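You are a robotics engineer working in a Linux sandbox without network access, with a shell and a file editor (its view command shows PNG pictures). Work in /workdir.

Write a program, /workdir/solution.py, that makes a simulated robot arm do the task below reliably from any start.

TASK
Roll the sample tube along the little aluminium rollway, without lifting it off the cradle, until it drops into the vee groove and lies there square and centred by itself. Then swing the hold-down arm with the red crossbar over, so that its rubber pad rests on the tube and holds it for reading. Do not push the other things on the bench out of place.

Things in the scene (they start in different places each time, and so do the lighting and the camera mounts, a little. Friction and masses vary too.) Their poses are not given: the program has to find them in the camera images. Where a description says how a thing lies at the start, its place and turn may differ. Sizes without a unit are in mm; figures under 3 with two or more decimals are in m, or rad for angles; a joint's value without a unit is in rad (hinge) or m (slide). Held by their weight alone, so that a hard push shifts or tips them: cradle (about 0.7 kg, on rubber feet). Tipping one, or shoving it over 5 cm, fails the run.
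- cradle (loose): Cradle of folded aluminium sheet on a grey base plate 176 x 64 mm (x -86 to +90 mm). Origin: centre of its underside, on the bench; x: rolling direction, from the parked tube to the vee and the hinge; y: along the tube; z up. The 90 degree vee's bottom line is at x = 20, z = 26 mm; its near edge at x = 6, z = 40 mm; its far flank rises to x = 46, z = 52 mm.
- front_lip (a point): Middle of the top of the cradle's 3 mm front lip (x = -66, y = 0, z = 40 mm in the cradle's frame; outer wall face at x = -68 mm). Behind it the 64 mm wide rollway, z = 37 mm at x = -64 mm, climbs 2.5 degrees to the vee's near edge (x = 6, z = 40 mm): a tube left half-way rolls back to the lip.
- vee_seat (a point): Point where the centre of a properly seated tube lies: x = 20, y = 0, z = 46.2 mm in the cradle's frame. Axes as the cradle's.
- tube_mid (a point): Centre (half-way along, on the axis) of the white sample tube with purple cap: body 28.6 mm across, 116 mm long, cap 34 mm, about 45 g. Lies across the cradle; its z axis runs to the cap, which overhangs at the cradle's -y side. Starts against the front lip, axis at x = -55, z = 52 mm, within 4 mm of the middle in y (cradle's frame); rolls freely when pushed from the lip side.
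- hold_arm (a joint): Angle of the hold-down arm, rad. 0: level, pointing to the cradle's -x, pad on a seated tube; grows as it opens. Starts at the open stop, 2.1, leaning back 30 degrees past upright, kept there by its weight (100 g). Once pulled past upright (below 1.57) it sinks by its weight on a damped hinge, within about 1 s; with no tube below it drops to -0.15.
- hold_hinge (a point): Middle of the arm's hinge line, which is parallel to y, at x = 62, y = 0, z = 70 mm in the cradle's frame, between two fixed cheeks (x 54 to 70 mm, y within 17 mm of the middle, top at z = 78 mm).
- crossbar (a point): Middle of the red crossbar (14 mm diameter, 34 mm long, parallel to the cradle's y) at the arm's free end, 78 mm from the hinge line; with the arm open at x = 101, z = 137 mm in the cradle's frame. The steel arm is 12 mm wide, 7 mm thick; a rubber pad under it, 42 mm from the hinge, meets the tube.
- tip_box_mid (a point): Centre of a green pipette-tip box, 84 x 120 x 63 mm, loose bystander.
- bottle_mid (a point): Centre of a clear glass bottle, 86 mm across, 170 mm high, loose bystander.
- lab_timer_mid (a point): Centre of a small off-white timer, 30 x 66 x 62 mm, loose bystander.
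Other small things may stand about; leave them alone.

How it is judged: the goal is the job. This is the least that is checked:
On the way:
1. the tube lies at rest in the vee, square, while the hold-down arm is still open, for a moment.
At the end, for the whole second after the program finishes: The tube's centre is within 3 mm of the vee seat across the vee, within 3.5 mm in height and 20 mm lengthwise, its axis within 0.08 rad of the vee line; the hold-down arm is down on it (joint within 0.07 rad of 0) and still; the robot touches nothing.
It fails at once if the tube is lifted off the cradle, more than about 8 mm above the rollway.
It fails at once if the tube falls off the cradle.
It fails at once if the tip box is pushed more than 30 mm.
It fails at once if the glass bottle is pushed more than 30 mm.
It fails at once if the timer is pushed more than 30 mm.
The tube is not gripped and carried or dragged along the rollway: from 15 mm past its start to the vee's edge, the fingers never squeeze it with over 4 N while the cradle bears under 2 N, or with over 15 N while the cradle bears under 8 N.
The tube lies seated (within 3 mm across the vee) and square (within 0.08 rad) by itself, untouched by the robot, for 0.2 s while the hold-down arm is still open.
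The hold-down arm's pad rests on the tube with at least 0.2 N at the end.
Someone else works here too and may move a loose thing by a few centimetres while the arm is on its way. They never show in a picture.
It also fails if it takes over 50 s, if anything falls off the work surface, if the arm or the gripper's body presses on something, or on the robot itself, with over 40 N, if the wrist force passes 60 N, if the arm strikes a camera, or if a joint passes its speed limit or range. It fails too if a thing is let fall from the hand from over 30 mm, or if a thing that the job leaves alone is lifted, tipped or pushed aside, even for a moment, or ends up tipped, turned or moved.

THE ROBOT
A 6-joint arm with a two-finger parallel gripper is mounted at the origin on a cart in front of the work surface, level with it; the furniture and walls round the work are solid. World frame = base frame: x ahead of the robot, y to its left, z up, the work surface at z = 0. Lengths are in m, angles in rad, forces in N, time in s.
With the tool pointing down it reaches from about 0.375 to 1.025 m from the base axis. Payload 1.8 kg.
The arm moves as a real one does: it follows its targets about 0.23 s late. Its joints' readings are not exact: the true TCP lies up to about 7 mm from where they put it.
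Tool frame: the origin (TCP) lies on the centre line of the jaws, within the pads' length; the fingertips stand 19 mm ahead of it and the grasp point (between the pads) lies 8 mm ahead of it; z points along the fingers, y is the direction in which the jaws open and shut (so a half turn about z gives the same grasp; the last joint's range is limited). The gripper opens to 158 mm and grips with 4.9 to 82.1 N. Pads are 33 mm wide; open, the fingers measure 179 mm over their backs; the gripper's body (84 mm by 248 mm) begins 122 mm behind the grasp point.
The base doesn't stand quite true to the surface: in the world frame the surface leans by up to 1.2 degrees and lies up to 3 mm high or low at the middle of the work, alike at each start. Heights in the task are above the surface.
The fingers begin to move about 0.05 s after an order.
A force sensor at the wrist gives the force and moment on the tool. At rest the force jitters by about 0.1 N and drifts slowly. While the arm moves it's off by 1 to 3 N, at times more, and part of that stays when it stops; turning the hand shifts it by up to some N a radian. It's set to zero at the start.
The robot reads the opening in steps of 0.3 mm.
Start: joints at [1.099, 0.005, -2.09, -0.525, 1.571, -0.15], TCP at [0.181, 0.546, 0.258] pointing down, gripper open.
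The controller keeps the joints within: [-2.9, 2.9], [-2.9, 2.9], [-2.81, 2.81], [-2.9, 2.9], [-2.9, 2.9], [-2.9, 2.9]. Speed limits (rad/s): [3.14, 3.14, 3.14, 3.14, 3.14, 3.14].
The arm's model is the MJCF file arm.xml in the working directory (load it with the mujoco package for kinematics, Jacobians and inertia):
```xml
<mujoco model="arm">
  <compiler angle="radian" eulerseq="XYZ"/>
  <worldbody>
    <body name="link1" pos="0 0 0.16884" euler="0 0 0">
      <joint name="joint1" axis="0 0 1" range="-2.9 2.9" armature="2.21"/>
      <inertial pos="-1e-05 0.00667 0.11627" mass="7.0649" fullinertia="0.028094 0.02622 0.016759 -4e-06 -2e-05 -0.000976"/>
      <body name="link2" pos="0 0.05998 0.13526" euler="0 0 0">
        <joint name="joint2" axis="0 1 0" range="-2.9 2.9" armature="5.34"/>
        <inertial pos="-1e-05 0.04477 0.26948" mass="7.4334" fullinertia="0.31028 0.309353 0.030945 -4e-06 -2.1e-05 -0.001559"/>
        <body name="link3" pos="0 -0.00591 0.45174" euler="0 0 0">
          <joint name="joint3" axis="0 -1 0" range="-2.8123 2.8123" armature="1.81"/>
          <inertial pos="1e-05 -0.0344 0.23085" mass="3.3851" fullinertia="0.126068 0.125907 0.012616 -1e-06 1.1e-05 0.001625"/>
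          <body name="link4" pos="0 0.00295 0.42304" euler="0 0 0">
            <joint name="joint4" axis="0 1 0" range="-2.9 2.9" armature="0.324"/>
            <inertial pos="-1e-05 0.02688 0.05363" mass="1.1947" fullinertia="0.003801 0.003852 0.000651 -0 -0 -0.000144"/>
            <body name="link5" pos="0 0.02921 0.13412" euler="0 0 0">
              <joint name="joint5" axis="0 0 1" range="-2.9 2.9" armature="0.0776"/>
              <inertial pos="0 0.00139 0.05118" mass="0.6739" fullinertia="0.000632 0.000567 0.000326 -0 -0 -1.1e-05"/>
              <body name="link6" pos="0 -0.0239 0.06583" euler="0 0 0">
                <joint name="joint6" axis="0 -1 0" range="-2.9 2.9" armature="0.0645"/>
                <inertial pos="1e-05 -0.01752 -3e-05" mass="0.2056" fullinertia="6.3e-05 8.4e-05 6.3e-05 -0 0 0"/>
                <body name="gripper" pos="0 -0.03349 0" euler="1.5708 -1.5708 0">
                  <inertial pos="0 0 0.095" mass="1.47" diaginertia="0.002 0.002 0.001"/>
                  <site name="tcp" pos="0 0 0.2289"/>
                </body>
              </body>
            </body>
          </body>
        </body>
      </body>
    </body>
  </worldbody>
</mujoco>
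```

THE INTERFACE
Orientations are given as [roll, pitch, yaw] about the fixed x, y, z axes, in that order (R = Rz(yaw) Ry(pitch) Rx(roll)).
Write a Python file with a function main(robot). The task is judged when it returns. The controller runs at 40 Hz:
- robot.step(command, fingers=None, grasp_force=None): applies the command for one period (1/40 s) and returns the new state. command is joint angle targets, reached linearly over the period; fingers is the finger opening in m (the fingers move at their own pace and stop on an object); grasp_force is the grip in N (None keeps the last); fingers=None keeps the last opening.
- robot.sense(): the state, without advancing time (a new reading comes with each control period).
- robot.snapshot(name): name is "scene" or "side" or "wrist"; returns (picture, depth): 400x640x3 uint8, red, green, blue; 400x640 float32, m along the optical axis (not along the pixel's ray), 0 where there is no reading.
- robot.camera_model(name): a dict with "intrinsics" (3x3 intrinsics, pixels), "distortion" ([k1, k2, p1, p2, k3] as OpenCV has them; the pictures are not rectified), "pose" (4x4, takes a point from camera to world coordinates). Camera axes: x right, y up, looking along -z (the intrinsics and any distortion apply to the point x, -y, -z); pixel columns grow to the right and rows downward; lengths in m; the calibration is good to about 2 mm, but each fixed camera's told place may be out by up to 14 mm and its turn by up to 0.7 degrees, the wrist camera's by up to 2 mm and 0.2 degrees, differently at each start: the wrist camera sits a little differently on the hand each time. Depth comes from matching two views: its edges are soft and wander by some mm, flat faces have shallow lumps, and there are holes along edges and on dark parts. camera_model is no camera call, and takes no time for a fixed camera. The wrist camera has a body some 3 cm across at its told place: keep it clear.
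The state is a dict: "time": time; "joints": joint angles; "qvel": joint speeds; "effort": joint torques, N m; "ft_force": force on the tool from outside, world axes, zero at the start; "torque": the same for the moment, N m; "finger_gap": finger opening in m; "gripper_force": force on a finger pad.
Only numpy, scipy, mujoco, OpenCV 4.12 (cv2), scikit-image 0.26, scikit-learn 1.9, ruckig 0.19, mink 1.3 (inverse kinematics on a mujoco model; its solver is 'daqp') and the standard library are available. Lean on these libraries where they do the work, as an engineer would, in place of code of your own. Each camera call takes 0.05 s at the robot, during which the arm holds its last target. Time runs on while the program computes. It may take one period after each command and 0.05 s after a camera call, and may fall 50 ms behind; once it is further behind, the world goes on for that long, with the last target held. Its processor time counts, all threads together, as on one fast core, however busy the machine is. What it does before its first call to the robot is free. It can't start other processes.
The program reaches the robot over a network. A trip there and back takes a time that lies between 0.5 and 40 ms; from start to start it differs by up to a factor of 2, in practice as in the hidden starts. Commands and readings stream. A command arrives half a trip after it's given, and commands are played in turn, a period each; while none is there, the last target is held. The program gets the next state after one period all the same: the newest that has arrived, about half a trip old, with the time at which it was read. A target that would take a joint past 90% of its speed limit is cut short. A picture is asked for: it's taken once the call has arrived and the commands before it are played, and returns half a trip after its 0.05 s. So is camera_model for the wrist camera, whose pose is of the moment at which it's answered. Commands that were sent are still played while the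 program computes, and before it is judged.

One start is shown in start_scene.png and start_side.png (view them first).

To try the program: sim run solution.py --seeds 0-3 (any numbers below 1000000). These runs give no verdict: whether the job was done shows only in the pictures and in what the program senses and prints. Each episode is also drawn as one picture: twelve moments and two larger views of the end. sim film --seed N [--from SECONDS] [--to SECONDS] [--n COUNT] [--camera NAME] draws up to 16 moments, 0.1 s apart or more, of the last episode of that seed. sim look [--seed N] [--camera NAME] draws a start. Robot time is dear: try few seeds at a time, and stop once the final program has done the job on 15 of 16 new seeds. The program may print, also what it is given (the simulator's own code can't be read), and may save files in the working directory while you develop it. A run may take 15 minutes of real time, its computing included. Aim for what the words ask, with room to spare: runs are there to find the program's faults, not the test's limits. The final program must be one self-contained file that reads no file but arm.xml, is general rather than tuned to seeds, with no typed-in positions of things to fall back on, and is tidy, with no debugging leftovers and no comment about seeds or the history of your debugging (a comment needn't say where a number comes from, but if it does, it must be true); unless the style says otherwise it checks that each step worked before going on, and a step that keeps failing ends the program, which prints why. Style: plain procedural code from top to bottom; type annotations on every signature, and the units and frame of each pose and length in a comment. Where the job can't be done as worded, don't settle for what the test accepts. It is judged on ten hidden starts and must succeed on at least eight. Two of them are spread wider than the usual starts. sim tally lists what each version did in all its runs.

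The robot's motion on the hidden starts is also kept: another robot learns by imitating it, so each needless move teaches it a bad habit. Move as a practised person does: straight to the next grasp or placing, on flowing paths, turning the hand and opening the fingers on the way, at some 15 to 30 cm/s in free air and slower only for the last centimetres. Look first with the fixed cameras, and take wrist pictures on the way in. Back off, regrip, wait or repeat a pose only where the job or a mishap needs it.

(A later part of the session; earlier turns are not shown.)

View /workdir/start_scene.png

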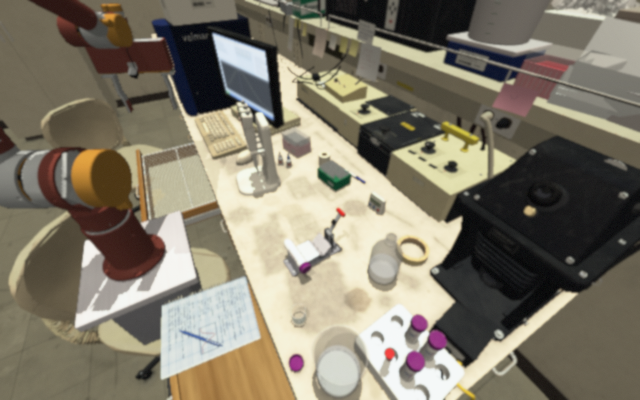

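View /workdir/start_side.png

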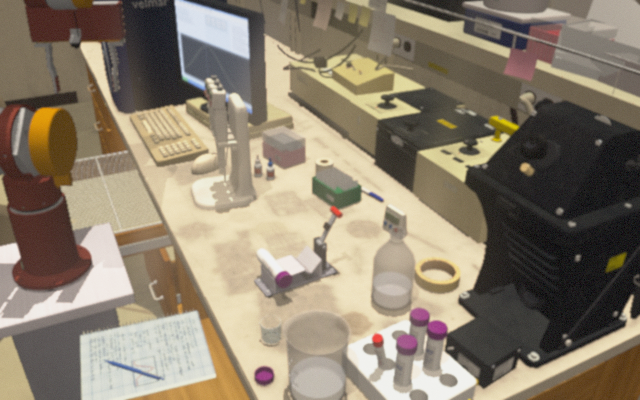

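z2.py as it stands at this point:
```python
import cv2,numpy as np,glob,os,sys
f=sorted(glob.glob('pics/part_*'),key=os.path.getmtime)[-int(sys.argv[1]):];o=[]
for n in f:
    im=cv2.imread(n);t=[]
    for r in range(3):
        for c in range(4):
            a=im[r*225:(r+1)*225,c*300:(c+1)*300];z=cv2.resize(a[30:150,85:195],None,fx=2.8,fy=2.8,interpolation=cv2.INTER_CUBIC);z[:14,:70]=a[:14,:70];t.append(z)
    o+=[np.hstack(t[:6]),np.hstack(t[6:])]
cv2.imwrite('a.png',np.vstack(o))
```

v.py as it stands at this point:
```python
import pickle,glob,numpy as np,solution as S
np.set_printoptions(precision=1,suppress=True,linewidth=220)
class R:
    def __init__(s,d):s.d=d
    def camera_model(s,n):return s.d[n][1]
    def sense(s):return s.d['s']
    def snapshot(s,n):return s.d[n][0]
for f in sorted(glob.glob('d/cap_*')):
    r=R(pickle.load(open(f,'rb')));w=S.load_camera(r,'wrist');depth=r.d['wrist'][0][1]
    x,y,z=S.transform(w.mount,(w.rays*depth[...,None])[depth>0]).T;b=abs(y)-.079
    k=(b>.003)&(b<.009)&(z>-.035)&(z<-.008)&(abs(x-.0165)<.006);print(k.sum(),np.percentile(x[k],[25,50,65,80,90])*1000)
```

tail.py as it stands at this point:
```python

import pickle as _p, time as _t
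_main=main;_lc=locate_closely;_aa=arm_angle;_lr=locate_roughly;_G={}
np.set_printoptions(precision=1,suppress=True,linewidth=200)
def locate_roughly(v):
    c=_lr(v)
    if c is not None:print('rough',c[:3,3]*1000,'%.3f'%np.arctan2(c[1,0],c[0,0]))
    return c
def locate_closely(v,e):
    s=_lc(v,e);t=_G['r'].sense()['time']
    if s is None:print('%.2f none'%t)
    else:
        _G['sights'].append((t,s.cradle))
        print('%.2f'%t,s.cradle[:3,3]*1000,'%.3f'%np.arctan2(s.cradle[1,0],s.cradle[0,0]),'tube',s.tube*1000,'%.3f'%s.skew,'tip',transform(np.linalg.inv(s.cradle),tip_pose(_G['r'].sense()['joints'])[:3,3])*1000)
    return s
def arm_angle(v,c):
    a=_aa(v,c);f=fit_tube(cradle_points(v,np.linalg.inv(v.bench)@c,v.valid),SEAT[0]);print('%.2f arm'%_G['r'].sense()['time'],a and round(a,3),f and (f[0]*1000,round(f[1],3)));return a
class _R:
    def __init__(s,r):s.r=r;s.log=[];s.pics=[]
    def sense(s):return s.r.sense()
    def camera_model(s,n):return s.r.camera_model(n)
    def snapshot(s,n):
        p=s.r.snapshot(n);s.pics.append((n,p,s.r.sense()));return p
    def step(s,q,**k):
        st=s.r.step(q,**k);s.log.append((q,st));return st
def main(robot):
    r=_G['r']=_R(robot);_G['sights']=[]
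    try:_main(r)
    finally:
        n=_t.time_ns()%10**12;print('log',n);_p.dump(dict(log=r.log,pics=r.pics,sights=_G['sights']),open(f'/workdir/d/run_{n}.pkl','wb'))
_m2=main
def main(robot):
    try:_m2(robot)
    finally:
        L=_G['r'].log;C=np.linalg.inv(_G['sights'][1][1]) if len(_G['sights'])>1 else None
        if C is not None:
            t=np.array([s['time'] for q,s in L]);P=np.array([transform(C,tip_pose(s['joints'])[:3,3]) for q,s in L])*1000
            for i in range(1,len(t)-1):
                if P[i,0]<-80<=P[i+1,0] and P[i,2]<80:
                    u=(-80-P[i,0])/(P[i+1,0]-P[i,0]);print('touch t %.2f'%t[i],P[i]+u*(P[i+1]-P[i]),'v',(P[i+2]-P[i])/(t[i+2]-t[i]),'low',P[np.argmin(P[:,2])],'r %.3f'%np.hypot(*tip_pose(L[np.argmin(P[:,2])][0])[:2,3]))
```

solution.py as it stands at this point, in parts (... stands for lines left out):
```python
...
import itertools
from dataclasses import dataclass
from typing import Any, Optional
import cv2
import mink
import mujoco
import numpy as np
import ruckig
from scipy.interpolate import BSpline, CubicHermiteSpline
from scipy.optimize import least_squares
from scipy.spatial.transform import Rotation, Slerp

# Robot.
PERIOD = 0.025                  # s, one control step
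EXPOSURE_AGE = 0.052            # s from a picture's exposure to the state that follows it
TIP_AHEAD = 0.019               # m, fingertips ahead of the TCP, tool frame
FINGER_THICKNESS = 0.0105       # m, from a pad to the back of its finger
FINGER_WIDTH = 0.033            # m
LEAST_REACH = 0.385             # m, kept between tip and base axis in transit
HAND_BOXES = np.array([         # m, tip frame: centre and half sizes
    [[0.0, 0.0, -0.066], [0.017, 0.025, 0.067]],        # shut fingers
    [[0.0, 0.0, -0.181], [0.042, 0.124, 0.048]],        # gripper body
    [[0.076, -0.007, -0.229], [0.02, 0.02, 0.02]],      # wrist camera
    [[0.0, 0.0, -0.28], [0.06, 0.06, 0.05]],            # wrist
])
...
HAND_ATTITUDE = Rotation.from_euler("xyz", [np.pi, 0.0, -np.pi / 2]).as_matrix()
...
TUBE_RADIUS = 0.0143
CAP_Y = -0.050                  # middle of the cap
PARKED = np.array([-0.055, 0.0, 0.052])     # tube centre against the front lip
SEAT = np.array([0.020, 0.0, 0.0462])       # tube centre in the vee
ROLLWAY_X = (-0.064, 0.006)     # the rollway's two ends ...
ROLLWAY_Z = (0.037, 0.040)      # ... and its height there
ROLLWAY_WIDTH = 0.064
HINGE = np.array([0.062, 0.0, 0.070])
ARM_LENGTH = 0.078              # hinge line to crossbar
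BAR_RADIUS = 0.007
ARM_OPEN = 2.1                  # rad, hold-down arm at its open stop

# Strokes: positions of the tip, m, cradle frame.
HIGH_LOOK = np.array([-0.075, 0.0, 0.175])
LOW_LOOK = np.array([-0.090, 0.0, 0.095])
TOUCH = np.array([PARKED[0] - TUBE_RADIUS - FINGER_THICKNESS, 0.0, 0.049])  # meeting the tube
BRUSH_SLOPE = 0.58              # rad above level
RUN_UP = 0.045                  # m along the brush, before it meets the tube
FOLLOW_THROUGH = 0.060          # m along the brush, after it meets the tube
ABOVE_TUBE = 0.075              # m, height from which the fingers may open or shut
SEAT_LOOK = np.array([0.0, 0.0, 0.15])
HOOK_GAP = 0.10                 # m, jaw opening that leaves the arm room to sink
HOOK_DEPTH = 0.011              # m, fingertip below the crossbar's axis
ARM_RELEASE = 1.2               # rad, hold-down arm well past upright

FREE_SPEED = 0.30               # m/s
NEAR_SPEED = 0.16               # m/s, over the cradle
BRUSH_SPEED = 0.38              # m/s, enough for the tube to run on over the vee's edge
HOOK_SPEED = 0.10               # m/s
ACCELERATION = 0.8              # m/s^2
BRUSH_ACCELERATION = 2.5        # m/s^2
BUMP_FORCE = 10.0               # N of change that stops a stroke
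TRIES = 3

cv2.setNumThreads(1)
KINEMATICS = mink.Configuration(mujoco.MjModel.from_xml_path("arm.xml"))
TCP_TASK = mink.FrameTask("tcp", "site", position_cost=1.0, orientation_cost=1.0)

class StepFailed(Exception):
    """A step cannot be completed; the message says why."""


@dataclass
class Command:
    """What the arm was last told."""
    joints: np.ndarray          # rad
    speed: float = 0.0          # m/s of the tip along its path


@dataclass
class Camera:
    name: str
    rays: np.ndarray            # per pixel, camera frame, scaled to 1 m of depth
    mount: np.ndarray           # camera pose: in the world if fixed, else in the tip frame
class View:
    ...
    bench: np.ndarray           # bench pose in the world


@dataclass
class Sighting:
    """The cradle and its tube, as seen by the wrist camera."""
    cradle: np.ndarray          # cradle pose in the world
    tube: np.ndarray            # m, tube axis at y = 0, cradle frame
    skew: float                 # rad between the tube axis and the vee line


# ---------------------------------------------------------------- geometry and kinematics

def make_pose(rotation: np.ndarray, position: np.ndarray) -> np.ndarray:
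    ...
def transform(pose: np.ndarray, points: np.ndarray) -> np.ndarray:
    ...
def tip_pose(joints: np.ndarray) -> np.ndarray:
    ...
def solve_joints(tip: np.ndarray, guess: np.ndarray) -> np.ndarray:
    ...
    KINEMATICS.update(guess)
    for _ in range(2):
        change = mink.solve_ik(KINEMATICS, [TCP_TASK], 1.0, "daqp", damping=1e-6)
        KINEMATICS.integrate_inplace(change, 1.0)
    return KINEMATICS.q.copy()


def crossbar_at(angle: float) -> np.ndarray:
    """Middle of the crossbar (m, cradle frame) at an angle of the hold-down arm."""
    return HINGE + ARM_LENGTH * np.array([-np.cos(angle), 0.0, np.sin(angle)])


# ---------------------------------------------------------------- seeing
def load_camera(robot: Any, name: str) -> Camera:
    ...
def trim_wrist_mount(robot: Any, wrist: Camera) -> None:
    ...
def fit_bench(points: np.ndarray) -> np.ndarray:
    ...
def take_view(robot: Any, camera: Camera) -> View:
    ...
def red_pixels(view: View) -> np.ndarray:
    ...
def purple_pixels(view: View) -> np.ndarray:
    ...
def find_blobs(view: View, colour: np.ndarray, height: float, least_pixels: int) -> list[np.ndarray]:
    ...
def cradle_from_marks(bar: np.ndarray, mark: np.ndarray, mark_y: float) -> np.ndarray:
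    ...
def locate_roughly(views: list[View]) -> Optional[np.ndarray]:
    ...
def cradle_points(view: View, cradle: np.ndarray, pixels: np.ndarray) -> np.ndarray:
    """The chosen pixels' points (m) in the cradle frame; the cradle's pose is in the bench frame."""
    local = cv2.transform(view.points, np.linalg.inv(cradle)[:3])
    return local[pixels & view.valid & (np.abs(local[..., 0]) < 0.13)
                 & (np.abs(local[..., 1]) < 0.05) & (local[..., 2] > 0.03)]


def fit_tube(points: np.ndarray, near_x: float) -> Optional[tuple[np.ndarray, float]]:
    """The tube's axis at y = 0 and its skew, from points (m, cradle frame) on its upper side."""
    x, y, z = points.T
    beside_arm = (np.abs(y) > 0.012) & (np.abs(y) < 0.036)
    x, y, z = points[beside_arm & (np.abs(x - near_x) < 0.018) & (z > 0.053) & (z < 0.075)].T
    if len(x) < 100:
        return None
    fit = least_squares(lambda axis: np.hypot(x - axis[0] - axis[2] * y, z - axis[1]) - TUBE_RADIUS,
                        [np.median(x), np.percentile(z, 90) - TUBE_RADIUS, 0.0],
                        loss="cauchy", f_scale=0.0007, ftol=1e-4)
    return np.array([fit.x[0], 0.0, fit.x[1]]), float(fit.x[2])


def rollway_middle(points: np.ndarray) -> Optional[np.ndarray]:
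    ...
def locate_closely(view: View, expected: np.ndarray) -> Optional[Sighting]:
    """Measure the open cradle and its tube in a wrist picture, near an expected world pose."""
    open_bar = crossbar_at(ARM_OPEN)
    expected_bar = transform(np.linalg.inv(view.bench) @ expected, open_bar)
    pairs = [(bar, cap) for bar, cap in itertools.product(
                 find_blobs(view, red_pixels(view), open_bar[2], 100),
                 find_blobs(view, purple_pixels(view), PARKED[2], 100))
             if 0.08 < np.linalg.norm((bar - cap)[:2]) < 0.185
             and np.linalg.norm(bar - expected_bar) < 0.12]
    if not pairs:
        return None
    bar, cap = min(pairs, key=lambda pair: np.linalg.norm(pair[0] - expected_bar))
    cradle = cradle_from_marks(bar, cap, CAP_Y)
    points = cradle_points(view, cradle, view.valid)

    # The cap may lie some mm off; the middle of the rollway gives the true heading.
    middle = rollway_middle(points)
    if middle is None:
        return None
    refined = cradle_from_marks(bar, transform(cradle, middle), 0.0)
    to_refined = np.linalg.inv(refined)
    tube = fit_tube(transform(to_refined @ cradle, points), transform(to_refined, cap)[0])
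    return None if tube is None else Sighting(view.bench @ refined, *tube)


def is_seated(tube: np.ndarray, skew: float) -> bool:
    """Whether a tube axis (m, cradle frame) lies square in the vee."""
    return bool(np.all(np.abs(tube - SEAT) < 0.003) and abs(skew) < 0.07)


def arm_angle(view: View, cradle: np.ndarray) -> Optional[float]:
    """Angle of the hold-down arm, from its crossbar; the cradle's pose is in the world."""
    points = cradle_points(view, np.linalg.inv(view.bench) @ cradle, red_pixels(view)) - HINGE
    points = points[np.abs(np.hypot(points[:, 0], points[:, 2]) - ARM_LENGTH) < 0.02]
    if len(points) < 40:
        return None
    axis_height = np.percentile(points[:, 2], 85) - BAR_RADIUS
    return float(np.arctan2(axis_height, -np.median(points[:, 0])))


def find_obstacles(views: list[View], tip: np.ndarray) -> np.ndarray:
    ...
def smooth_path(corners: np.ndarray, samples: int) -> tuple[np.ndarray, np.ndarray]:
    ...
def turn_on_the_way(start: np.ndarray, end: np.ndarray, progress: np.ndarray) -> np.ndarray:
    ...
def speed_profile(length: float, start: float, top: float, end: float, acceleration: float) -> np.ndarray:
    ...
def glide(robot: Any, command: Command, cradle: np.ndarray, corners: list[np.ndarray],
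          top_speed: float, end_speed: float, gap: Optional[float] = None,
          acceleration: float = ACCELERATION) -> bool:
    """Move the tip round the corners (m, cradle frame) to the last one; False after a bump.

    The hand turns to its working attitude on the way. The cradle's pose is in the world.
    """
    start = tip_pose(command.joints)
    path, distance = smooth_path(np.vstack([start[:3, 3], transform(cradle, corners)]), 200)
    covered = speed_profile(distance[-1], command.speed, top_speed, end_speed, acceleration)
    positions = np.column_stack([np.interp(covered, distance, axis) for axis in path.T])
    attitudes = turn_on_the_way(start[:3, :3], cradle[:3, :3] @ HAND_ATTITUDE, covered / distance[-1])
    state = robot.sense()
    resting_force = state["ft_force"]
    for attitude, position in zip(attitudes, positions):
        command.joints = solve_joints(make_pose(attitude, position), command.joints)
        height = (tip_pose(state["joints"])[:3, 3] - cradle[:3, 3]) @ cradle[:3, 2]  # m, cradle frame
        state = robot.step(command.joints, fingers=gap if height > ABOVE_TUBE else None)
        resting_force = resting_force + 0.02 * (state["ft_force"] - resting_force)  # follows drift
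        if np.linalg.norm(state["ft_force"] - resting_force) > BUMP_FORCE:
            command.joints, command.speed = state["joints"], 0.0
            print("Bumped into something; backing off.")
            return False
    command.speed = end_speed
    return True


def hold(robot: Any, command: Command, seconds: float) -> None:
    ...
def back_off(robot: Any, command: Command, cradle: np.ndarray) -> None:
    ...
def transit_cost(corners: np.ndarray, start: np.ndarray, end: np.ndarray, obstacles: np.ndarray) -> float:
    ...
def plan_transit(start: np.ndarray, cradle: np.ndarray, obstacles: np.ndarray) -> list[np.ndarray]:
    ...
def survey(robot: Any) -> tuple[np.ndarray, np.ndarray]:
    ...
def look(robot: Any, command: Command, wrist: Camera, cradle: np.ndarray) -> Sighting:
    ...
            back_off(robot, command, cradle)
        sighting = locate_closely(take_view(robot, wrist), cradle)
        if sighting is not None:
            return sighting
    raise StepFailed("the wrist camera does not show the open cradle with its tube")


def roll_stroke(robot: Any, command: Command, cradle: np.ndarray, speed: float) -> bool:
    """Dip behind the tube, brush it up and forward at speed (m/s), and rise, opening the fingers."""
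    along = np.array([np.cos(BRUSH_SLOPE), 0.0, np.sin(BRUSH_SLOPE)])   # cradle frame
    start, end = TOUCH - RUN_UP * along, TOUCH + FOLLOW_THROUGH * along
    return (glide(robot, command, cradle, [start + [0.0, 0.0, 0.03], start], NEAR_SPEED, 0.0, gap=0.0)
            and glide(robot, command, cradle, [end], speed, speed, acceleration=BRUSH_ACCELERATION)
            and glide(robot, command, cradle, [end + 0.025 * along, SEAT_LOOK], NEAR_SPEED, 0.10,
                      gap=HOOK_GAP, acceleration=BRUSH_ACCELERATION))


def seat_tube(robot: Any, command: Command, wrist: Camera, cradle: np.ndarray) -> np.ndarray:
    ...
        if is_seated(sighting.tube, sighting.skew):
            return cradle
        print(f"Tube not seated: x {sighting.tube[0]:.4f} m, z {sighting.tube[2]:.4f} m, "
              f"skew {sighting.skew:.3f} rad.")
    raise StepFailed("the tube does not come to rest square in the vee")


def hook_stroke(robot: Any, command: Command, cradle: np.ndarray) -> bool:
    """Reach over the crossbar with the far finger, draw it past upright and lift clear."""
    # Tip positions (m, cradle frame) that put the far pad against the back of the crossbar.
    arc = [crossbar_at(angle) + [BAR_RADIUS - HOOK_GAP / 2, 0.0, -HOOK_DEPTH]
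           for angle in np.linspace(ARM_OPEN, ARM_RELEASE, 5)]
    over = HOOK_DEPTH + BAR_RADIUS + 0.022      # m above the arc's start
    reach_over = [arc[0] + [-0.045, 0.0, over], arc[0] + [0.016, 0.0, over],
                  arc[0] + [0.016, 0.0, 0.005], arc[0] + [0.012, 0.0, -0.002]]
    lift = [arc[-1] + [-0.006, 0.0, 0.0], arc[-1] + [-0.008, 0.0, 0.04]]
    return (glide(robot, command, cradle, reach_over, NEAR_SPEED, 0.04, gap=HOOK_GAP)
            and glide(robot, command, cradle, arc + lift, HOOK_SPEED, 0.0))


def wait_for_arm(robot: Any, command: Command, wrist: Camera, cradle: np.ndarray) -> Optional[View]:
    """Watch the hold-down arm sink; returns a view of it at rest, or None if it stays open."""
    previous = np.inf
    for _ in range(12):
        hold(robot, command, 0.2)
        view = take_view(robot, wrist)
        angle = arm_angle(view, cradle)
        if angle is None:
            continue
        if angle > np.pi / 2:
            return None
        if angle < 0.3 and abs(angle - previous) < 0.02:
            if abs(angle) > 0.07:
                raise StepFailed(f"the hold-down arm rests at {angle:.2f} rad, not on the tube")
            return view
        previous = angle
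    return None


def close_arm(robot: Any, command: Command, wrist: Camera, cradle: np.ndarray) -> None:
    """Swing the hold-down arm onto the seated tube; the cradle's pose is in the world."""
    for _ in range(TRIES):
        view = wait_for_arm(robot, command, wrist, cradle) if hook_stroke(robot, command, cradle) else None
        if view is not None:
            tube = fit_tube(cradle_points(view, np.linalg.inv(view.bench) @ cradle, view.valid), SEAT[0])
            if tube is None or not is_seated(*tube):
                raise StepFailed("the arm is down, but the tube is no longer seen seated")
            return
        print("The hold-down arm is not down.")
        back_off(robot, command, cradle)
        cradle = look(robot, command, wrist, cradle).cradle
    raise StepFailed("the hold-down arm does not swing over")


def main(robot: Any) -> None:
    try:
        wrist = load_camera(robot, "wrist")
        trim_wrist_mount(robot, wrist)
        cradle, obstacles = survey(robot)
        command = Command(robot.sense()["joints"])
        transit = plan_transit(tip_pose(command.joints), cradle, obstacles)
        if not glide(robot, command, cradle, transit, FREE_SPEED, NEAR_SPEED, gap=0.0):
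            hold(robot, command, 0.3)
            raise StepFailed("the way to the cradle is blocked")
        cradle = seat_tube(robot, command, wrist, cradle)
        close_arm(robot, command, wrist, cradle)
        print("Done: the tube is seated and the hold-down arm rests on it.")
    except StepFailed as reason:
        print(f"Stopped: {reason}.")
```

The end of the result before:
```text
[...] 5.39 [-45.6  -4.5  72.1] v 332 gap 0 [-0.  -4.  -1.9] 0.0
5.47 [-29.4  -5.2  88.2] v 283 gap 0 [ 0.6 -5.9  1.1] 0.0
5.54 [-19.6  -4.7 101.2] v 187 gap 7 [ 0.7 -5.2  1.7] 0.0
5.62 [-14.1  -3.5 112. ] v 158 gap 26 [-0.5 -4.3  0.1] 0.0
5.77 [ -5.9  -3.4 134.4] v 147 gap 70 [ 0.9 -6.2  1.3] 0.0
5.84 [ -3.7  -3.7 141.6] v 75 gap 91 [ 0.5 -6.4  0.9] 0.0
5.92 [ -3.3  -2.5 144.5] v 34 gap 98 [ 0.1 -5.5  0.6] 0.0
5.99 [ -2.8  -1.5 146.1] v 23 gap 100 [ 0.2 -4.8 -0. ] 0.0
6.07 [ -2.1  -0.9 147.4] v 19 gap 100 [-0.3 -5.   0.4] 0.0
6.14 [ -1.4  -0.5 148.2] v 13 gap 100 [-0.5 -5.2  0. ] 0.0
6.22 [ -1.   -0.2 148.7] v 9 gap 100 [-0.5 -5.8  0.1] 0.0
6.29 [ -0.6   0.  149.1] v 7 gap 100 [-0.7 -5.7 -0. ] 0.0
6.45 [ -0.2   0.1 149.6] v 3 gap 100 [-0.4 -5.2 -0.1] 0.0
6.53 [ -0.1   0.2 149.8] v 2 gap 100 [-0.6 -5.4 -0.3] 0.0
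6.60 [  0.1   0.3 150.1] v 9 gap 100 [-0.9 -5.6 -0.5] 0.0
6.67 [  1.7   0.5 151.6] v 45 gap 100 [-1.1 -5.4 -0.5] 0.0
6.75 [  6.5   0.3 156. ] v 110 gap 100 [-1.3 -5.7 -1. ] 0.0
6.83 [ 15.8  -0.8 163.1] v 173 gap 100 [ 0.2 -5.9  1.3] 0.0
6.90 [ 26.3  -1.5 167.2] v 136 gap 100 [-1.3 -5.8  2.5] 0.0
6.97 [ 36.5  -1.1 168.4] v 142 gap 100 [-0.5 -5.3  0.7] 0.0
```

```bash
cd /workdir; sim film --seed 0 --from 5.1 --to 6.2 --n 12 --camera wrist; sim film --seed 1 --from 5.1 --to 6.2 --n 12 --camera wrist; sed -i 's/a\[30:150,85:195\]/a[55:175,75:185]/' z2.py; python z2.py 2
```

View /workdir/a.png

```text
picture: /workdir/pics/part_5_0.png
picture: /workdir/pics/part_6_1.png
```

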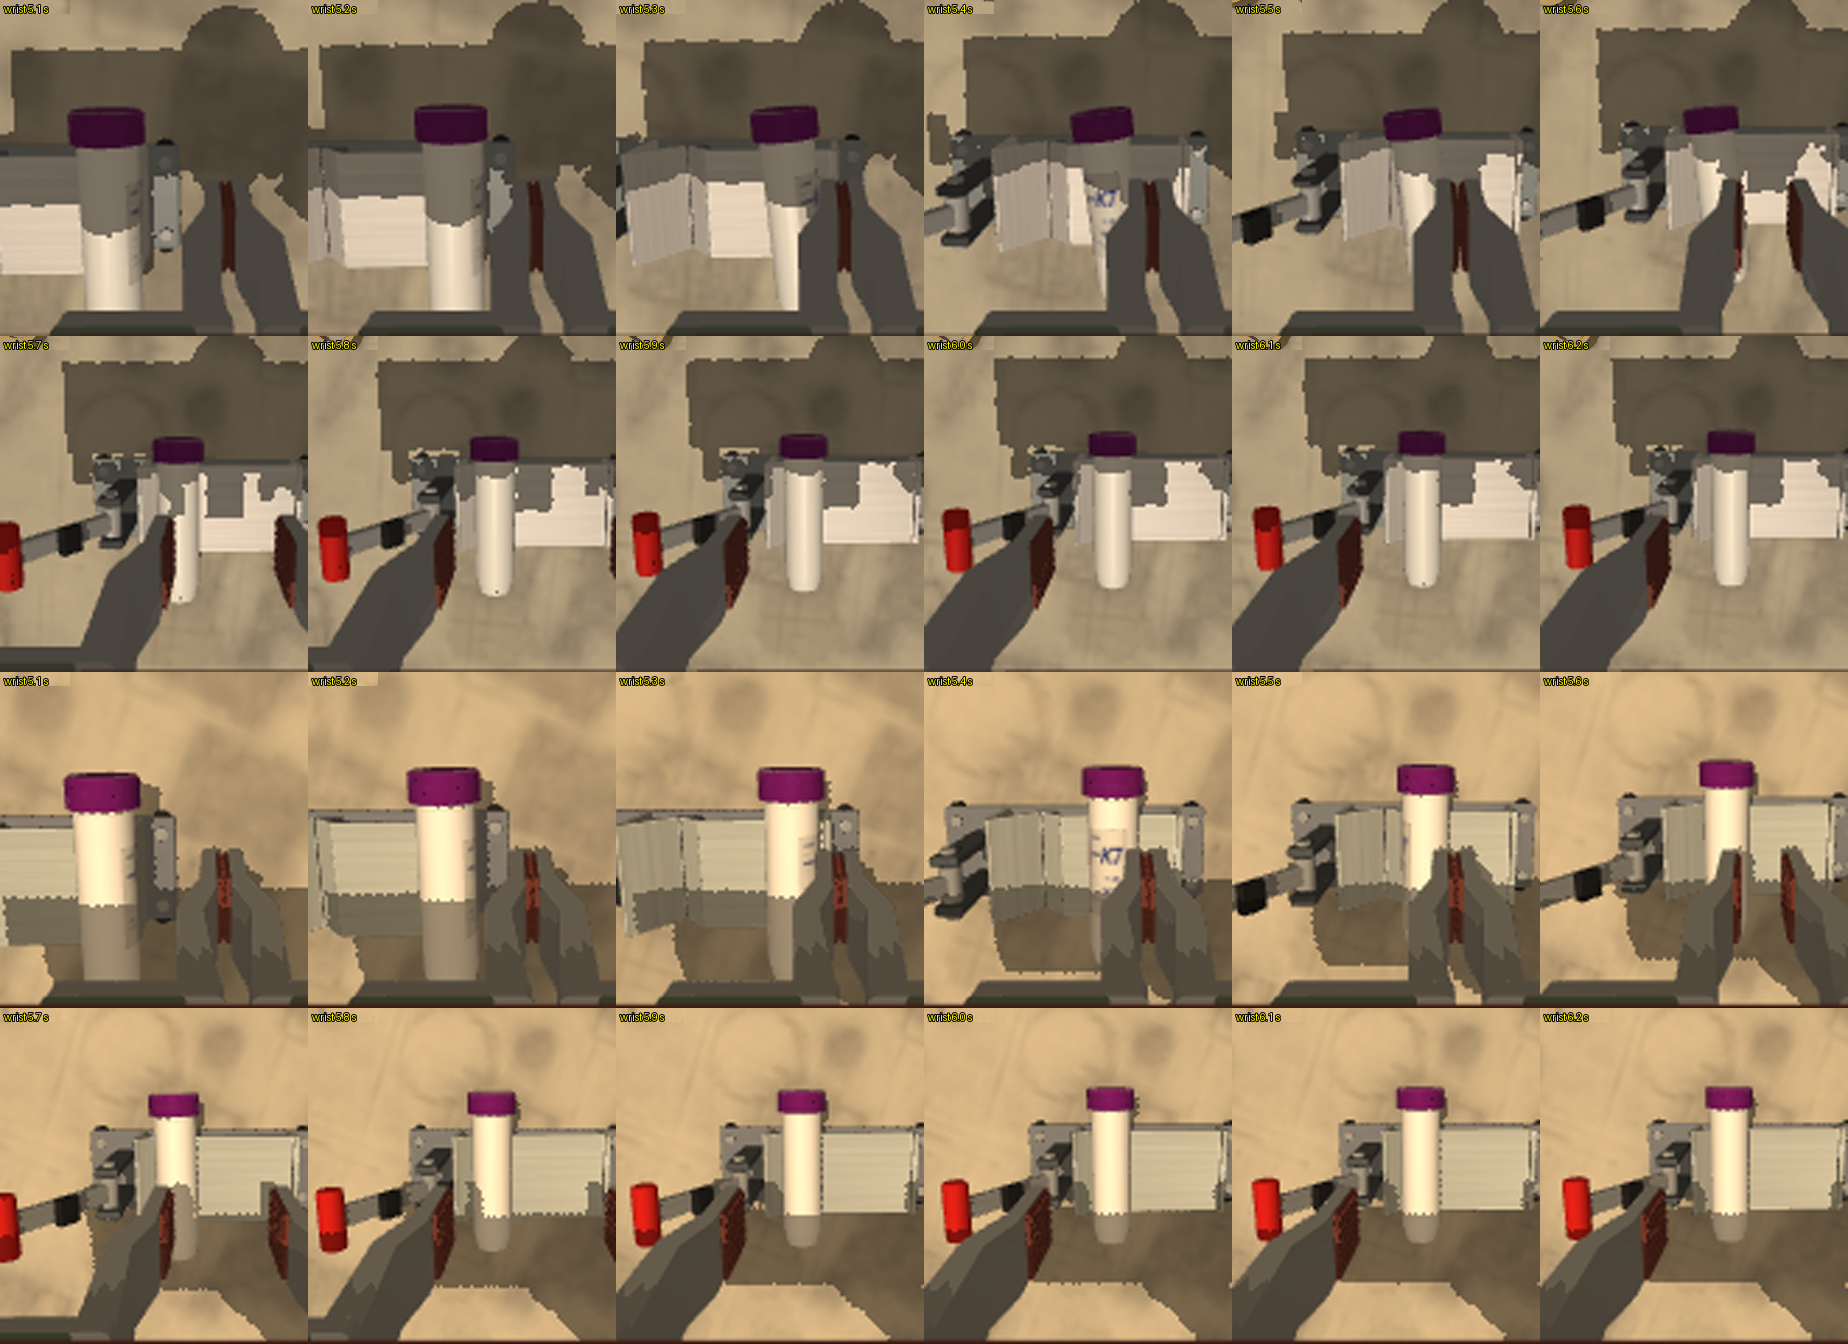

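```bash
cd /workdir; python - <<'E'
s=open('solution.py').read()
def rep(a,b):
    global s
    assert s.count(a)==1,a
    s=s.replace(a,b)
def between(a,b,t):
    global s
    i=s.index(a);j=s.index(b,i);s=s[:i]+t+s[j:]
rep("SEAT_LOOK = np.array([0.0, 0.0, 0.15])","SEAT_LOOK = np.array([0.008, 0.0, 0.168])")
rep("BUMP_FORCE = 10.0 ","BUMP_FORCE = 15.0 ")
rep("HOOK_SPEED = 0.10 ","WATCH_SPEED = 0.12              # m/s, through a picture and while the tube settles\nHOOK_SPEED = 0.10 ")
between("def roll_stroke","def hook_stroke",'''def roll_stroke(robot: Any, command: Command, cradle: np.ndarray, pace: float) -> bool:
    """Dip behind the tube, brush it up and forward, and rise, opening the fingers.

    The cradle's pose is in the world; pace scales the speed of the brush.
    """
    along = np.array([np.cos(BRUSH_SLOPE), 0.0, np.sin(BRUSH_SLOPE)])   # cradle frame
    start, end = TOUCH - RUN_UP * along, TOUCH + FOLLOW_THROUGH * along
    speed, acceleration = BRUSH_SPEED * pace, BRUSH_ACCELERATION * pace ** 2
    rise = [end + 0.025 * along, SEAT_LOOK - [0.015, 0.0, 0.025], SEAT_LOOK]
    return (glide(robot, command, cradle, [start + [0.0, 0.0, 0.03], start], NEAR_SPEED, 0.0, 0.0)
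            and glide(robot, command, cradle, [end], speed, speed, 0.0, acceleration)
            and glide(robot, command, cradle, rise, WATCH_SPEED, WATCH_SPEED, HOOK_GAP, acceleration))


def watch_tube(robot: Any, command: Command, wrist: Camera, cradle: np.ndarray) -> Sighting:
    """Look until the tube lies in the vee or back at the lip; cradle is its last world pose."""
    for _ in range(8):
        sighting = look(robot, command, wrist, cradle)
        if is_seated(sighting.tube, sighting.skew) or is_parked(sighting.tube, sighting.skew):
            return sighting
        cradle = sighting.cradle
        hold(robot, command, 0.25)
    raise StepFailed(f"the tube is stuck at x = {sighting.tube[0]:.3f} m, skewed {sighting.skew:.2f} rad")


def seat_tube(robot: Any, command: Command, wrist: Camera, cradle: np.ndarray) -> np.ndarray:
    """From the high look, roll the tube into the vee. Takes and returns the cradle's world pose."""
    cradle = look(robot, command, wrist, cradle).cradle
    for attempt in range(TRIES):
        way_in = [LOW_LOOK + [0.008, 0.0, 0.04], LOW_LOOK]
        clear = glide(robot, command, cradle, way_in, NEAR_SPEED, WATCH_SPEED, 0.0)
        if clear:
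            cradle = look(robot, command, wrist, cradle).cradle
        if not (clear and roll_stroke(robot, command, cradle, 1.0 + 0.12 * attempt)):
            back_off(robot, command, cradle)
        sighting = watch_tube(robot, command, wrist, cradle)
        cradle = sighting.cradle
        if is_seated(sighting.tube, sighting.skew):
            return cradle
        print("The tube is back at the lip.")
    raise StepFailed("the tube does not reach the vee")


''')
rep('''def arm_angle(''','''def is_parked(tube: np.ndarray, skew: float) -> bool:
    """Whether a tube axis (m, cradle frame) lies against the front lip."""
    return bool(np.all(np.abs(tube - PARKED) < 0.005) and abs(skew) < 0.1)


def arm_angle(''')
between("    expected_bar = transform","    points = cradle_points(view, cradle, view.valid)",'''    cradle = np.linalg.inv(view.bench) @ expected       # pose in the bench frame
    expected_bar = transform(cradle, open_bar)
    pairs = [(bar, cap) for bar, cap in itertools.product(
                 find_blobs(view, red_pixels(view), open_bar[2], 100),
                 find_blobs(view, purple_pixels(view), PARKED[2], 100))
             if 0.07 < np.linalg.norm((bar - cap)[:2]) < 0.185
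             and np.linalg.norm(bar - expected_bar) < 0.12]
    if not pairs:
        return None
    bar, cap = min(pairs, key=lambda pair: np.linalg.norm(pair[0] - expected_bar))
    if np.linalg.norm((bar - cap)[:2]) > open_bar[0] - PARKED[0]:   # the tube is parked
        cradle = cradle_from_marks(bar, cap, CAP_Y)
    else:
        cradle = cradle_from_marks(bar, bar - cradle[:3, 0], 0.0)   # keeps the expected heading
''')
rep("    # The cap may lie some mm off; the middle of the rollway gives the true heading.","    # The middle of the rollway gives the true heading.")
rep("reach_over = [arc[0] + [-0.045, 0.0, over], arc[0] + [0.016, 0.0, over],","reach_over = [arc[0] + [-0.03, 0.0, over + 0.005], arc[0] + [0.016, 0.0, over],")
rep('''    for _ in range(12):
        hold(robot, command, 0.2)
''','''    hold(robot, command, 0.3)
    for _ in range(12):
        hold(robot, command, 0.1)
''')
open('solution.py','w').write(s)
t=open('tail.py').read()
t=t.replace(",'tip',",",'capy',[round(transform(np.linalg.inv(s.cradle)@v.bench,b)[1]*1000,1) for b in find_blobs(v,purple_pixels(v),.052,100)],'tip',").replace("np.set_printoptions(","np.set_printoptions(legacy='1.25',")
open('tail.py','w').write(t)
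E
python - <<'E'
import numpy as np,solution as S
for r in(.40,.36,.34,.32,.30):
    q=np.array([0,.3,-2.4,-1.1,1.57,1.4])
    T=S.make_pose(S.HAND_ATTITUDE,[r,-.02,.024])
    for _ in range(10):q=S.solve_joints(T,q)
    print(r,q.round(2),S.tip_pose(q)[:3,3].round(3))
E
cat solution.py tail.py > dev.py; sim run dev.py --seeds 2-7 | grep -v drawn
```

```text
0.4 [-0.27  0.23 -2.7  -1.37  1.57  1.3 ] [ 0.4   -0.02   0.024]
0.36 [-0.3   0.19 -2.8  -1.42  1.57  1.27] [ 0.36  -0.02   0.024]
0.34 [-0.3   0.16 -2.81 -1.4   1.57  1.27] [ 0.352 -0.021  0.026]
0.32 [-0.31  0.13 -2.81 -1.36  1.57  1.26] [ 0.349 -0.022  0.031]
0.3 [-0.32  0.07 -2.81 -1.3   1.57  1.26] [ 0.345 -0.023  0.037]
seed 2: ran (10.42 s, 0.11 s of it while the program computed)
  peaks (forces smoothed over 0.04 s; joint_speed as a share of its limit): {'wrist_N': 3.33, 'joint_speed': 0.27}
  printed:
    rough [ 456.5 -261.4    0. ] 0.088
    3.84 [ 465.4 -278.6    3. ] 0.087 tube [-56.2   0.   51.8] 0.001 capy [-50.3] tip [-79.5  42.3 201.1]
    4.42 [ 465.4 -277.8    3.7] 0.098 tube [-56.    0.   51.7] 0.003 capy [-47.7] tip [-83.8   0.  124.3]
    6.17 [ 466.1 -277.3    3.1] 0.103 tube [19.1  0.  46.2] 0.005 capy [-52.1] tip [ -4.2  -2.5 147.7]
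    8.75 arm 0.044 (array([19.6,  0. , 46.6]), 0.001)
    8.93 arm 0.005 (array([19.6,  0. , 46.5]), 0.022)
    9.12 arm 0.003 (array([19.4,  0. , 46.6]), 0.01)
    Done: the tube is seated and the hold-down arm rests on it.
    log 823125585285
    touch t 5.49 [-80.   -2.2  48.4] v [279.  -22.  180.2] low [-113.7   -3.6   31.2] r 0.488
seed 3: ran (10.54 s, 0.11 s of it while the program computed)
  peaks (forces smoothed over 0.04 s; joint_speed as a share of its limit): {'wrist_N': 3.34, 'joint_speed': 0.26}
  printed:
    rough [ 480.8 -303.5    0. ] 0.083
    3.98 [ 480.2 -308.3    2.1] 0.062 tube [-57.5   0.   52.2] -0.003 capy [-53.5] tip [-72.7  29.3 200.9]
    4.55 [ 480.  -307.2    3.3] 0.070 tube [-57.4   0.   52.2] -0.013 capy [-51.7] tip [-83.2  -2.5 123.1]
    6.28 [ 480.3 -307.6    3.4] 0.079 tube [18.9  0.  46.7] 0.004 capy [-57.3] tip [ -3.5  -1.7 147.5]
    8.87 arm 0.097 (array([19.1,  0. , 46.1]), 0.033)
    9.05 arm -0.004 (array([19.1,  0. , 45.8]), 0.017)
    9.23 arm -0.004 (array([19. ,  0. , 45.9]), 0.016)
    Done: the tube is seated and the hold-down arm rests on it.
    log 820399885885
    touch t 5.60 [-80.   -2.1  48.3] v [282.4 -19.9 181. ] low [-114.3   -3.1   31. ] r 0.516
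seed 4: ran (10.21 s, 0.12 s of it while the program computed)
  peaks (forces smoothed over 0.04 s; joint_speed as a share of its limit): {'wrist_N': 3.53, 'joint_speed': 0.26}
  printed:
    rough [ 587.4 -115.5    0. ] 0.162
    3.63 [ 602.4 -120.6    1.5] 0.160 tube [-56.8   0.   51.8] -0.021 capy [-50.4] tip [-91.6  21.8 209.8]
    4.22 [ 602.  -121.     1.4] 0.166 tube [-56.4   0.   51.8] 0.003 capy [-48.9] tip [-84.7   0.2 123.1]
    5.97 [ 601.6 -120.2    2. ] 0.162 tube [19.8  0.  46.3] -0.004 capy [-40.3] tip [ -3.   -4.1 145.2]
    8.54 arm 0.035 (array([20.1,  0. , 46.7]), -0.006)
    8.72 arm 0.006 (array([20.1,  0. , 46.8]), -0.009)
    8.90 arm 0.008 (array([19.8,  0. , 46.8]), -0.0)
    Done: the tube is seated and the hold-down arm rests on it.
    log 821341258718
    touch t 5.29 [-80.   -3.2  47.4] v [287.5 -13.9 178.4] low [-113.7   -1.7   30.2] r 0.550
seed 5: ran (10.58 s, 0.1 s of it while the program computed)
  peaks (forces smoothed over 0.04 s; joint_speed as a share of its limit): {'wrist_N': 3.36, 'joint_speed': 0.24}
  printed:
    rough [ 558.6 -303.4   -0. ] 0.266
    4.01 [ 565.3 -306.6    3. ] 0.293 tube [-55.8   0.   51.6] 0.003 capy [-49.9] tip [-80.5  35.7 196.7]
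    4.58 [ 565.3 -306.     3.6] 0.300 tube [-56.2   0.   51.6] 0.014 capy [-47.6] tip [-84.8  -0.9 122.6]
    6.34 [ 566.  -305.8    4. ] 0.303 tube [19.7  0.  46.1] 0.017 capy [-51.9] tip [ -4.3  -1.2 145.4]
    8.92 arm 0.019 (array([19.1,  0. , 45.6]), 0.001)
    9.10 arm -0.01 (array([19.4,  0. , 45.7]), 0.008)
    9.28 arm -0.012 (array([19.3,  0. , 45.6]), 0.004)
    Done: the tube is seated and the hold-down arm rests on it.
    log 821938390825
    touch t 5.66 [-80.   -1.1  47.4] v [281.1 -22.2 183.6] low [-115.3   -1.    29.1] r 0.596
seed 6: ran (10.22 s, 0.12 s of it while the program computed)
  peaks (forces smoothed over 0.04 s; joint_speed as a share of its limit): {'wrist_N': 3.52, 'joint_speed': 0.26}
  printed:
    rough [ 564.2 -224.2    0. ] -0.125
    3.68 [ 562.6 -230.8    5.3] -0.096 tube [-56.8   0.   52.2] -0.012 capy [-51.7] tip [-83.9  33.9 200.2]
    4.26 [ 562.8 -232.1    4.8] -0.093 tube [-57.2   0.   52.1] 0.009 capy [-50.0] tip [-83.5   1.7 122.4]
    6.00 [ 562.3 -232.6    3.9] -0.087 tube [19.4  0.  46.6] 0.016 capy [-47.0] tip [ -2.7  -3.1 146.6]
    8.57 arm 0.05 (array([19.1,  0. , 46.8]), 0.016)
    8.74 arm 0.006 (array([19.2,  0. , 46.8]), 0.017)
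    8.91 arm 0.007 (array([19.6,  0. , 46.8]), 0.015)
    Done: the tube is seated and the hold-down arm rests on it.
    log 832524146047
    touch t 5.31 [-80.   -3.4  47.3] v [282.5 -13.4 170.9] low [-113.6   -1.6   30.2] r 0.543
seed 7: ran (9.85 s, 0.13 s of it while the program computed)
  peaks (forces smoothed over 0.04 s; joint_speed as a share of its limit): {'wrist_N': 3.15, 'joint_speed': 0.31}
  printed:
    rough [539.6 -72.4  -0. ] -0.242
    3.33 [553.2 -81.2   4.5] -0.212 tube [-57.4   0.   51.9] 0.002 capy [-48.9] tip [-95.7  16.9 209.5]
    3.90 [553.3 -82.6   4. ] -0.212 tube [-57.4   0.   51.9] 0.008 capy [-47.8] tip [-85.8   1.9 123.2]
    5.64 [552.5 -83.2   3. ] -0.212 tube [18.6  0.  46.6] 0.020 capy [-35.5] tip [ -1.3  -3.7 147.3]
    8.21 arm 0.095 (array([18.9,  0. , 47.2]), 0.014)
    8.38 arm 0.007 (array([18.9,  0. , 46.9]), 0.001)
    8.54 arm 0.008 (array([19.1,  0. , 47. ]), -0.003)
    Done: the tube is seated and the hold-down arm rests on it.
    log 834117339666
    touch t 4.95 [-80.   -3.   46.8] v [284.8 -15.  171.5] low [-113.1   -0.6   30.2] r 0.490
6 run
```

```bash
cd /workdir; python - <<'E'
s=open('solution.py').read()
def rep(a,b):
    global s
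    assert s.count(a)==1,a
    s=s.replace(a,b)
def between(a,b,t):
    global s
    i=s.index(a);j=s.index(b,i);s=s[:i]+t+s[j:]
rep("LEAST_REACH = 0.385             # m, kept between tip and base axis in transit","LEAST_REACH = 0.385             # m from the base axis; nearer than this the hand must lean\nLEAN_RATE = 3.0                 # rad of lean per m inside that reach")
rep('''    joints: np.ndarray          # rad
''','''    joints: np.ndarray          # rad
    attitude: np.ndarray        # rotation of the tip in the world, before any lean
''')
rep("m, tube axis at y = 0, cradle frame","m, tube centre, cradle frame")
rep('''def crossbar_at(''','''def working_pose(attitude: np.ndarray, position: np.ndarray) -> np.ndarray:
    """World pose of the tip; near the base the hand leans outward to spare the elbow."""
    lean = LEAN_RATE * max(0.0, LEAST_REACH - np.hypot(position[0], position[1]))
    return make_pose(attitude @ Rotation.from_euler("x", -lean).as_matrix(), position)


def crossbar_at(''')
rep("turn_on_the_way(start[:3, :3], cradle[:3, :3] @ HAND_ATTITUDE,","turn_on_the_way(command.attitude, cradle[:3, :3] @ HAND_ATTITUDE,")
rep('''    start = tip_pose(command.joints)
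    path, distance = smooth_path(np.vstack([start[:3, 3], ''','''    start = tip_pose(command.joints)[:3, 3]     # m, world
    path, distance = smooth_path(np.vstack([start, ''')
rep("        command.joints = solve_joints(make_pose(attitude, position), command.joints)\n","        command.joints = solve_joints(working_pose(attitude, position), command.joints)\n        command.attitude = attitude\n")
rep('''        command = Command(robot.sense()["joints"])
        transit = plan_transit(tip_pose(command.joints), cradle, obstacles)
''','''        joints = robot.sense()["joints"]
        start = tip_pose(joints)    # pose in the world
        command = Command(joints, start[:3, :3])
        transit = plan_transit(start, cradle, obstacles)
''')
rep('''near_x: float) -> Optional[tuple[np.ndarray, float]]:
    """The tube's axis at y = 0 and its skew, from points (m, cradle frame) on its upper side."""''','''cap: np.ndarray) -> Optional[tuple[np.ndarray, float]]:
    """The tube's centre and skew, from points on its upper side and its cap (m, cradle frame)."""''')
rep("x - near_x","x - cap[0]")
rep("np.array([fit.x[0], 0.0, fit.x[1]])","np.array([fit.x[0], cap[1] - CAP_Y, fit.x[1]])")
rep("transform(to_refined, cap)[0])","transform(to_refined, cap))")
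rep('''a tube axis (m, cradle frame) lies square in the vee."""
    return bool(np.all(np.abs(tube - SEAT) < 0.003)''','''a tube centre (m, cradle frame) and skew mean that it lies square in the vee."""
    return bool(np.all(np.abs(tube - SEAT) < [0.003, 0.02, 0.003])''')
rep('''a tube axis (m, cradle frame) lies against the front lip."""
    return bool(np.all(np.abs(tube - PARKED) < 0.005)''','''a tube centre (m, cradle frame) and skew mean that it lies against the front lip."""
    return bool(np.all(np.abs(tube - PARKED) < [0.005, 0.02, 0.005])''')
rep("            tube = fit_tube(cradle_points(view, np.linalg.inv(view.bench) @ cradle, view.valid), SEAT[0])\n","            points = cradle_points(view, np.linalg.inv(view.bench) @ cradle, view.valid)\n            tube = fit_tube(points, SEAT + [0.0, CAP_Y, 0.0])\n")
rep("def roll_stroke(robot: Any, command: Command, cradle: np.ndarray, pace: float)","def roll_stroke(robot: Any, command: Command, sighting: Sighting, pace: float)")
rep('''    """Dip behind the tube, brush it up and forward, and rise, opening the fingers.

    The cradle's pose is in the world; pace scales the speed of the brush.
    """
''','''    """Dip behind the tube's middle, brush it up and forward, and rise, opening the fingers.

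    The pace scales the speed of the brush.
    """
    cradle = sighting.cradle
    touch = TOUCH + [0.0, sighting.tube[1], 0.0]                        # m, cradle frame
''')
rep("TOUCH - RUN_UP * along, TOUCH + FOLLOW","touch - RUN_UP * along, touch + FOLLOW")
rep("FINGER_THICKNESS, 0.0, 0.049])","FINGER_THICKNESS, 0.003, 0.049])")
between('''    cradle = look(robot, command, wrist, cradle).cradle
    for attempt''','''        print("The tube is back''','''    sighting = look(robot, command, wrist, cradle)
    for attempt in range(TRIES):
        way_in = [LOW_LOOK + [0.008, 0.0, 0.04], LOW_LOOK]
        clear = glide(robot, command, sighting.cradle, way_in, NEAR_SPEED, WATCH_SPEED, 0.0)
        if clear:
            sighting = look(robot, command, wrist, sighting.cradle)
        if not (clear and roll_stroke(robot, command, sighting, 1.0 + 0.12 * attempt)):
            back_off(robot, command, sighting.cradle)
        sighting = watch_tube(robot, command, wrist, sighting.cradle)
        if is_seated(sighting.tube, sighting.skew):
            return sighting.cradle
''')
open('solution.py','w').write(s)
E
sed -i 's/v.valid),SEAT\[0\])/v.valid),SEAT+[0,CAP_Y,0])/' tail.py
python - <<'E'
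import numpy as np,solution as S
for r in(.40,.385,.36,.34,.32,.30):
  for y in(0,.4):
    q=np.array([0,.3,-2.4,-1.1,1.57,1.4])
    T=S.working_pose(S.Rotation.from_euler('z',y).as_matrix()@S.HAND_ATTITUDE,[r,-.02,.024])
    for _ in range(10):q=S.solve_joints(T,q)
    print(r,q.round(2),S.tip_pose(q)[:3,3].round(3),T[:3,2].round(2))
E
cat solution.py tail.py > dev.py; sim run dev.py --seeds 2,4,7,0 | grep -v 'drawn\|arm 0\|arm -\|log'
```

```text
0.4 [-0.27  0.23 -2.7  -1.37  1.57  1.3 ] [ 0.4   -0.02   0.024] [-0. -0. -1.]
0.4 [-0.27  0.23 -2.7  -1.37  1.57  0.9 ] [ 0.4   -0.02   0.024] [-0. -0. -1.]
0.385 [-0.28  0.22 -2.74 -1.39  1.57  1.29] [ 0.385 -0.02   0.024] [-0. -0. -1.]
0.385 [-0.28  0.22 -2.74 -1.39  1.57  0.89] [ 0.385 -0.02   0.024] [-0. -0. -1.]
0.36 [-0.28  0.14 -2.74 -1.24  1.55  1.29] [ 0.36  -0.02   0.024] [-0.07 -0.   -1.  ]
0.36 [-0.26  0.15 -2.74 -1.27  1.53  0.91] [ 0.36  -0.02   0.024] [-0.07 -0.03 -1.  ]
0.34 [-0.28  0.09 -2.73 -1.13  1.53  1.29] [ 0.34  -0.02   0.024] [-0.13 -0.   -0.99]
0.34 [-0.24  0.11 -2.75 -1.17  1.49  0.93] [ 0.34  -0.02   0.024] [-0.12 -0.05 -0.99]
0.32 [-0.28  0.05 -2.73 -1.02  1.52  1.29] [ 0.32  -0.02   0.024] [-0.19 -0.   -0.98]
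0.32 [-0.23  0.06 -2.75 -1.08  1.46  0.95] [ 0.32  -0.02   0.024] [-0.18 -0.07 -0.98]
0.3 [-0.28  0.01 -2.72 -0.92  1.5   1.3 ] [ 0.3   -0.02   0.024] [-0.25 -0.   -0.97]
0.3 [-0.21  0.03 -2.75 -0.99  1.43  0.98] [ 0.3   -0.02   0.024] [-0.23 -0.1  -0.97]
seed 2: ran (10.47 s, 0.13 s of it while the program computed)
  peaks (forces smoothed over 0.04 s; joint_speed as a share of its limit): {'wrist_N': 3.36, 'joint_speed': 0.27}
  printed:
    rough [ 456.5 -261.4    0. ] 0.088
    3.87 [ 465.4 -278.8    3.1] 0.093 tube [-55.8   0.1  51.6] -0.009 capy [-49.9] tip [-79.7  42.7 201. ]
    4.47 [ 465.6 -277.9    3.7] 0.098 tube [-56.5   2.4  51.7] 0.006 capy [-47.6] tip [-84.7  -0.9 123.3]
    6.22 [ 466.2 -277.4    3.1] 0.104 tube [19.2 -3.4 46.4] 0.010 capy [-53.4] tip [ -4.1  -1.9 147.6]
    Done: the tube is seated and the hold-down arm rests on it.
    touch t 5.54 [-80.    3.1  48.4] v [278.5 -22.3 180. ] low [-113.7    1.6   31.2] r 0.485
seed 4: ran (10.22 s, 0.13 s of it while the program computed)
  peaks (forces smoothed over 0.04 s; joint_speed as a share of its limit): {'wrist_N': 3.51, 'joint_speed': 0.26}
  printed:
    rough [ 587.4 -115.5    0. ] 0.162
    3.65 [ 601.9 -121.1    1.5] 0.164 tube [-55.7  -0.1  51.9] -0.003 capy [-50.1] tip [-90.9  22.5 209.8]
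    4.23 [ 601.8 -120.4    1.5] 0.163 tube [-56.4   0.3  51.8] 0.006 capy [-49.7] tip [-85.1  -1.3 123.1]
    5.98 [ 601.8 -120.4    2. ] 0.164 tube [19.5  2.1 46.2] -0.001 capy [-47.9] tip [ -3.2  -2.9 145.2]
    Done: the tube is seated and the hold-down arm rests on it.
    touch t 5.31 [-80.    0.1  47.3] v [287.4 -14.  178.4] low [-113.7    1.4   30.2] r 0.548
seed 7: ran (9.82 s, 0.1 s of it while the program computed)
  peaks (forces smoothed over 0.04 s; joint_speed as a share of its limit): {'wrist_N': 3.12, 'joint_speed': 0.31}
  printed:
    rough [539.6 -72.4  -0. ] -0.242
    3.30 [553.1 -81.8   4.4] -0.214 tube [-57.5   1.5  51.8] 0.015 capy [-48.5] tip [-95.7  17.3 209.5]
    3.87 [553.3 -82.6   4. ] -0.214 tube [-57.5   2.   52. ] 0.003 capy [-48.0] tip [-85.8   1.4 123.2]
    5.61 [552.5 -82.5   3. ] -0.210 tube [18.8  3.3 46.6] 0.003 capy [-46.7] tip [ -1.3  -1.2 147.2]
    Done: the tube is seated and the hold-down arm rests on it.
    touch t 4.92 [-80.    2.3  46.8] v [285.1 -10.2 171.4] low [-113.     2.6   30.2] r 0.490
seed 0: ran (10.18 s, 0.11 s of it while the program computed)
  peaks (forces smoothed over 0.04 s; joint_speed as a share of its limit): {'wrist_N': 3.33, 'joint_speed': 0.29}
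  printed:
    rough [ 490.6 -171.1    0. ] 0.103
    3.59 [ 499.6 -179.6    3.3] 0.109 tube [-56.7   1.3  52. ] 0.013 capy [-48.7] tip [-81.8  25.8 207.2]
    4.17 [ 499.  -179.1    3.4] 0.105 tube [-56.8   1.7  51.8] -0.002 capy [-48.3] tip [-84.4  -2.1 122.4]
    5.92 [ 499.1 -179.     3.6] 0.111 tube [19.6  1.8 46.4] 0.007 capy [-48.2] tip [ -3.5  -2.3 146.8]
    Done: the tube is seated and the hold-down arm rests on it.
    touch t 5.22 [-80.    1.7  48.2] v [271.9 -27.1 171.6] low [-113.9    1.2   30.7] r 0.466
4 run
```

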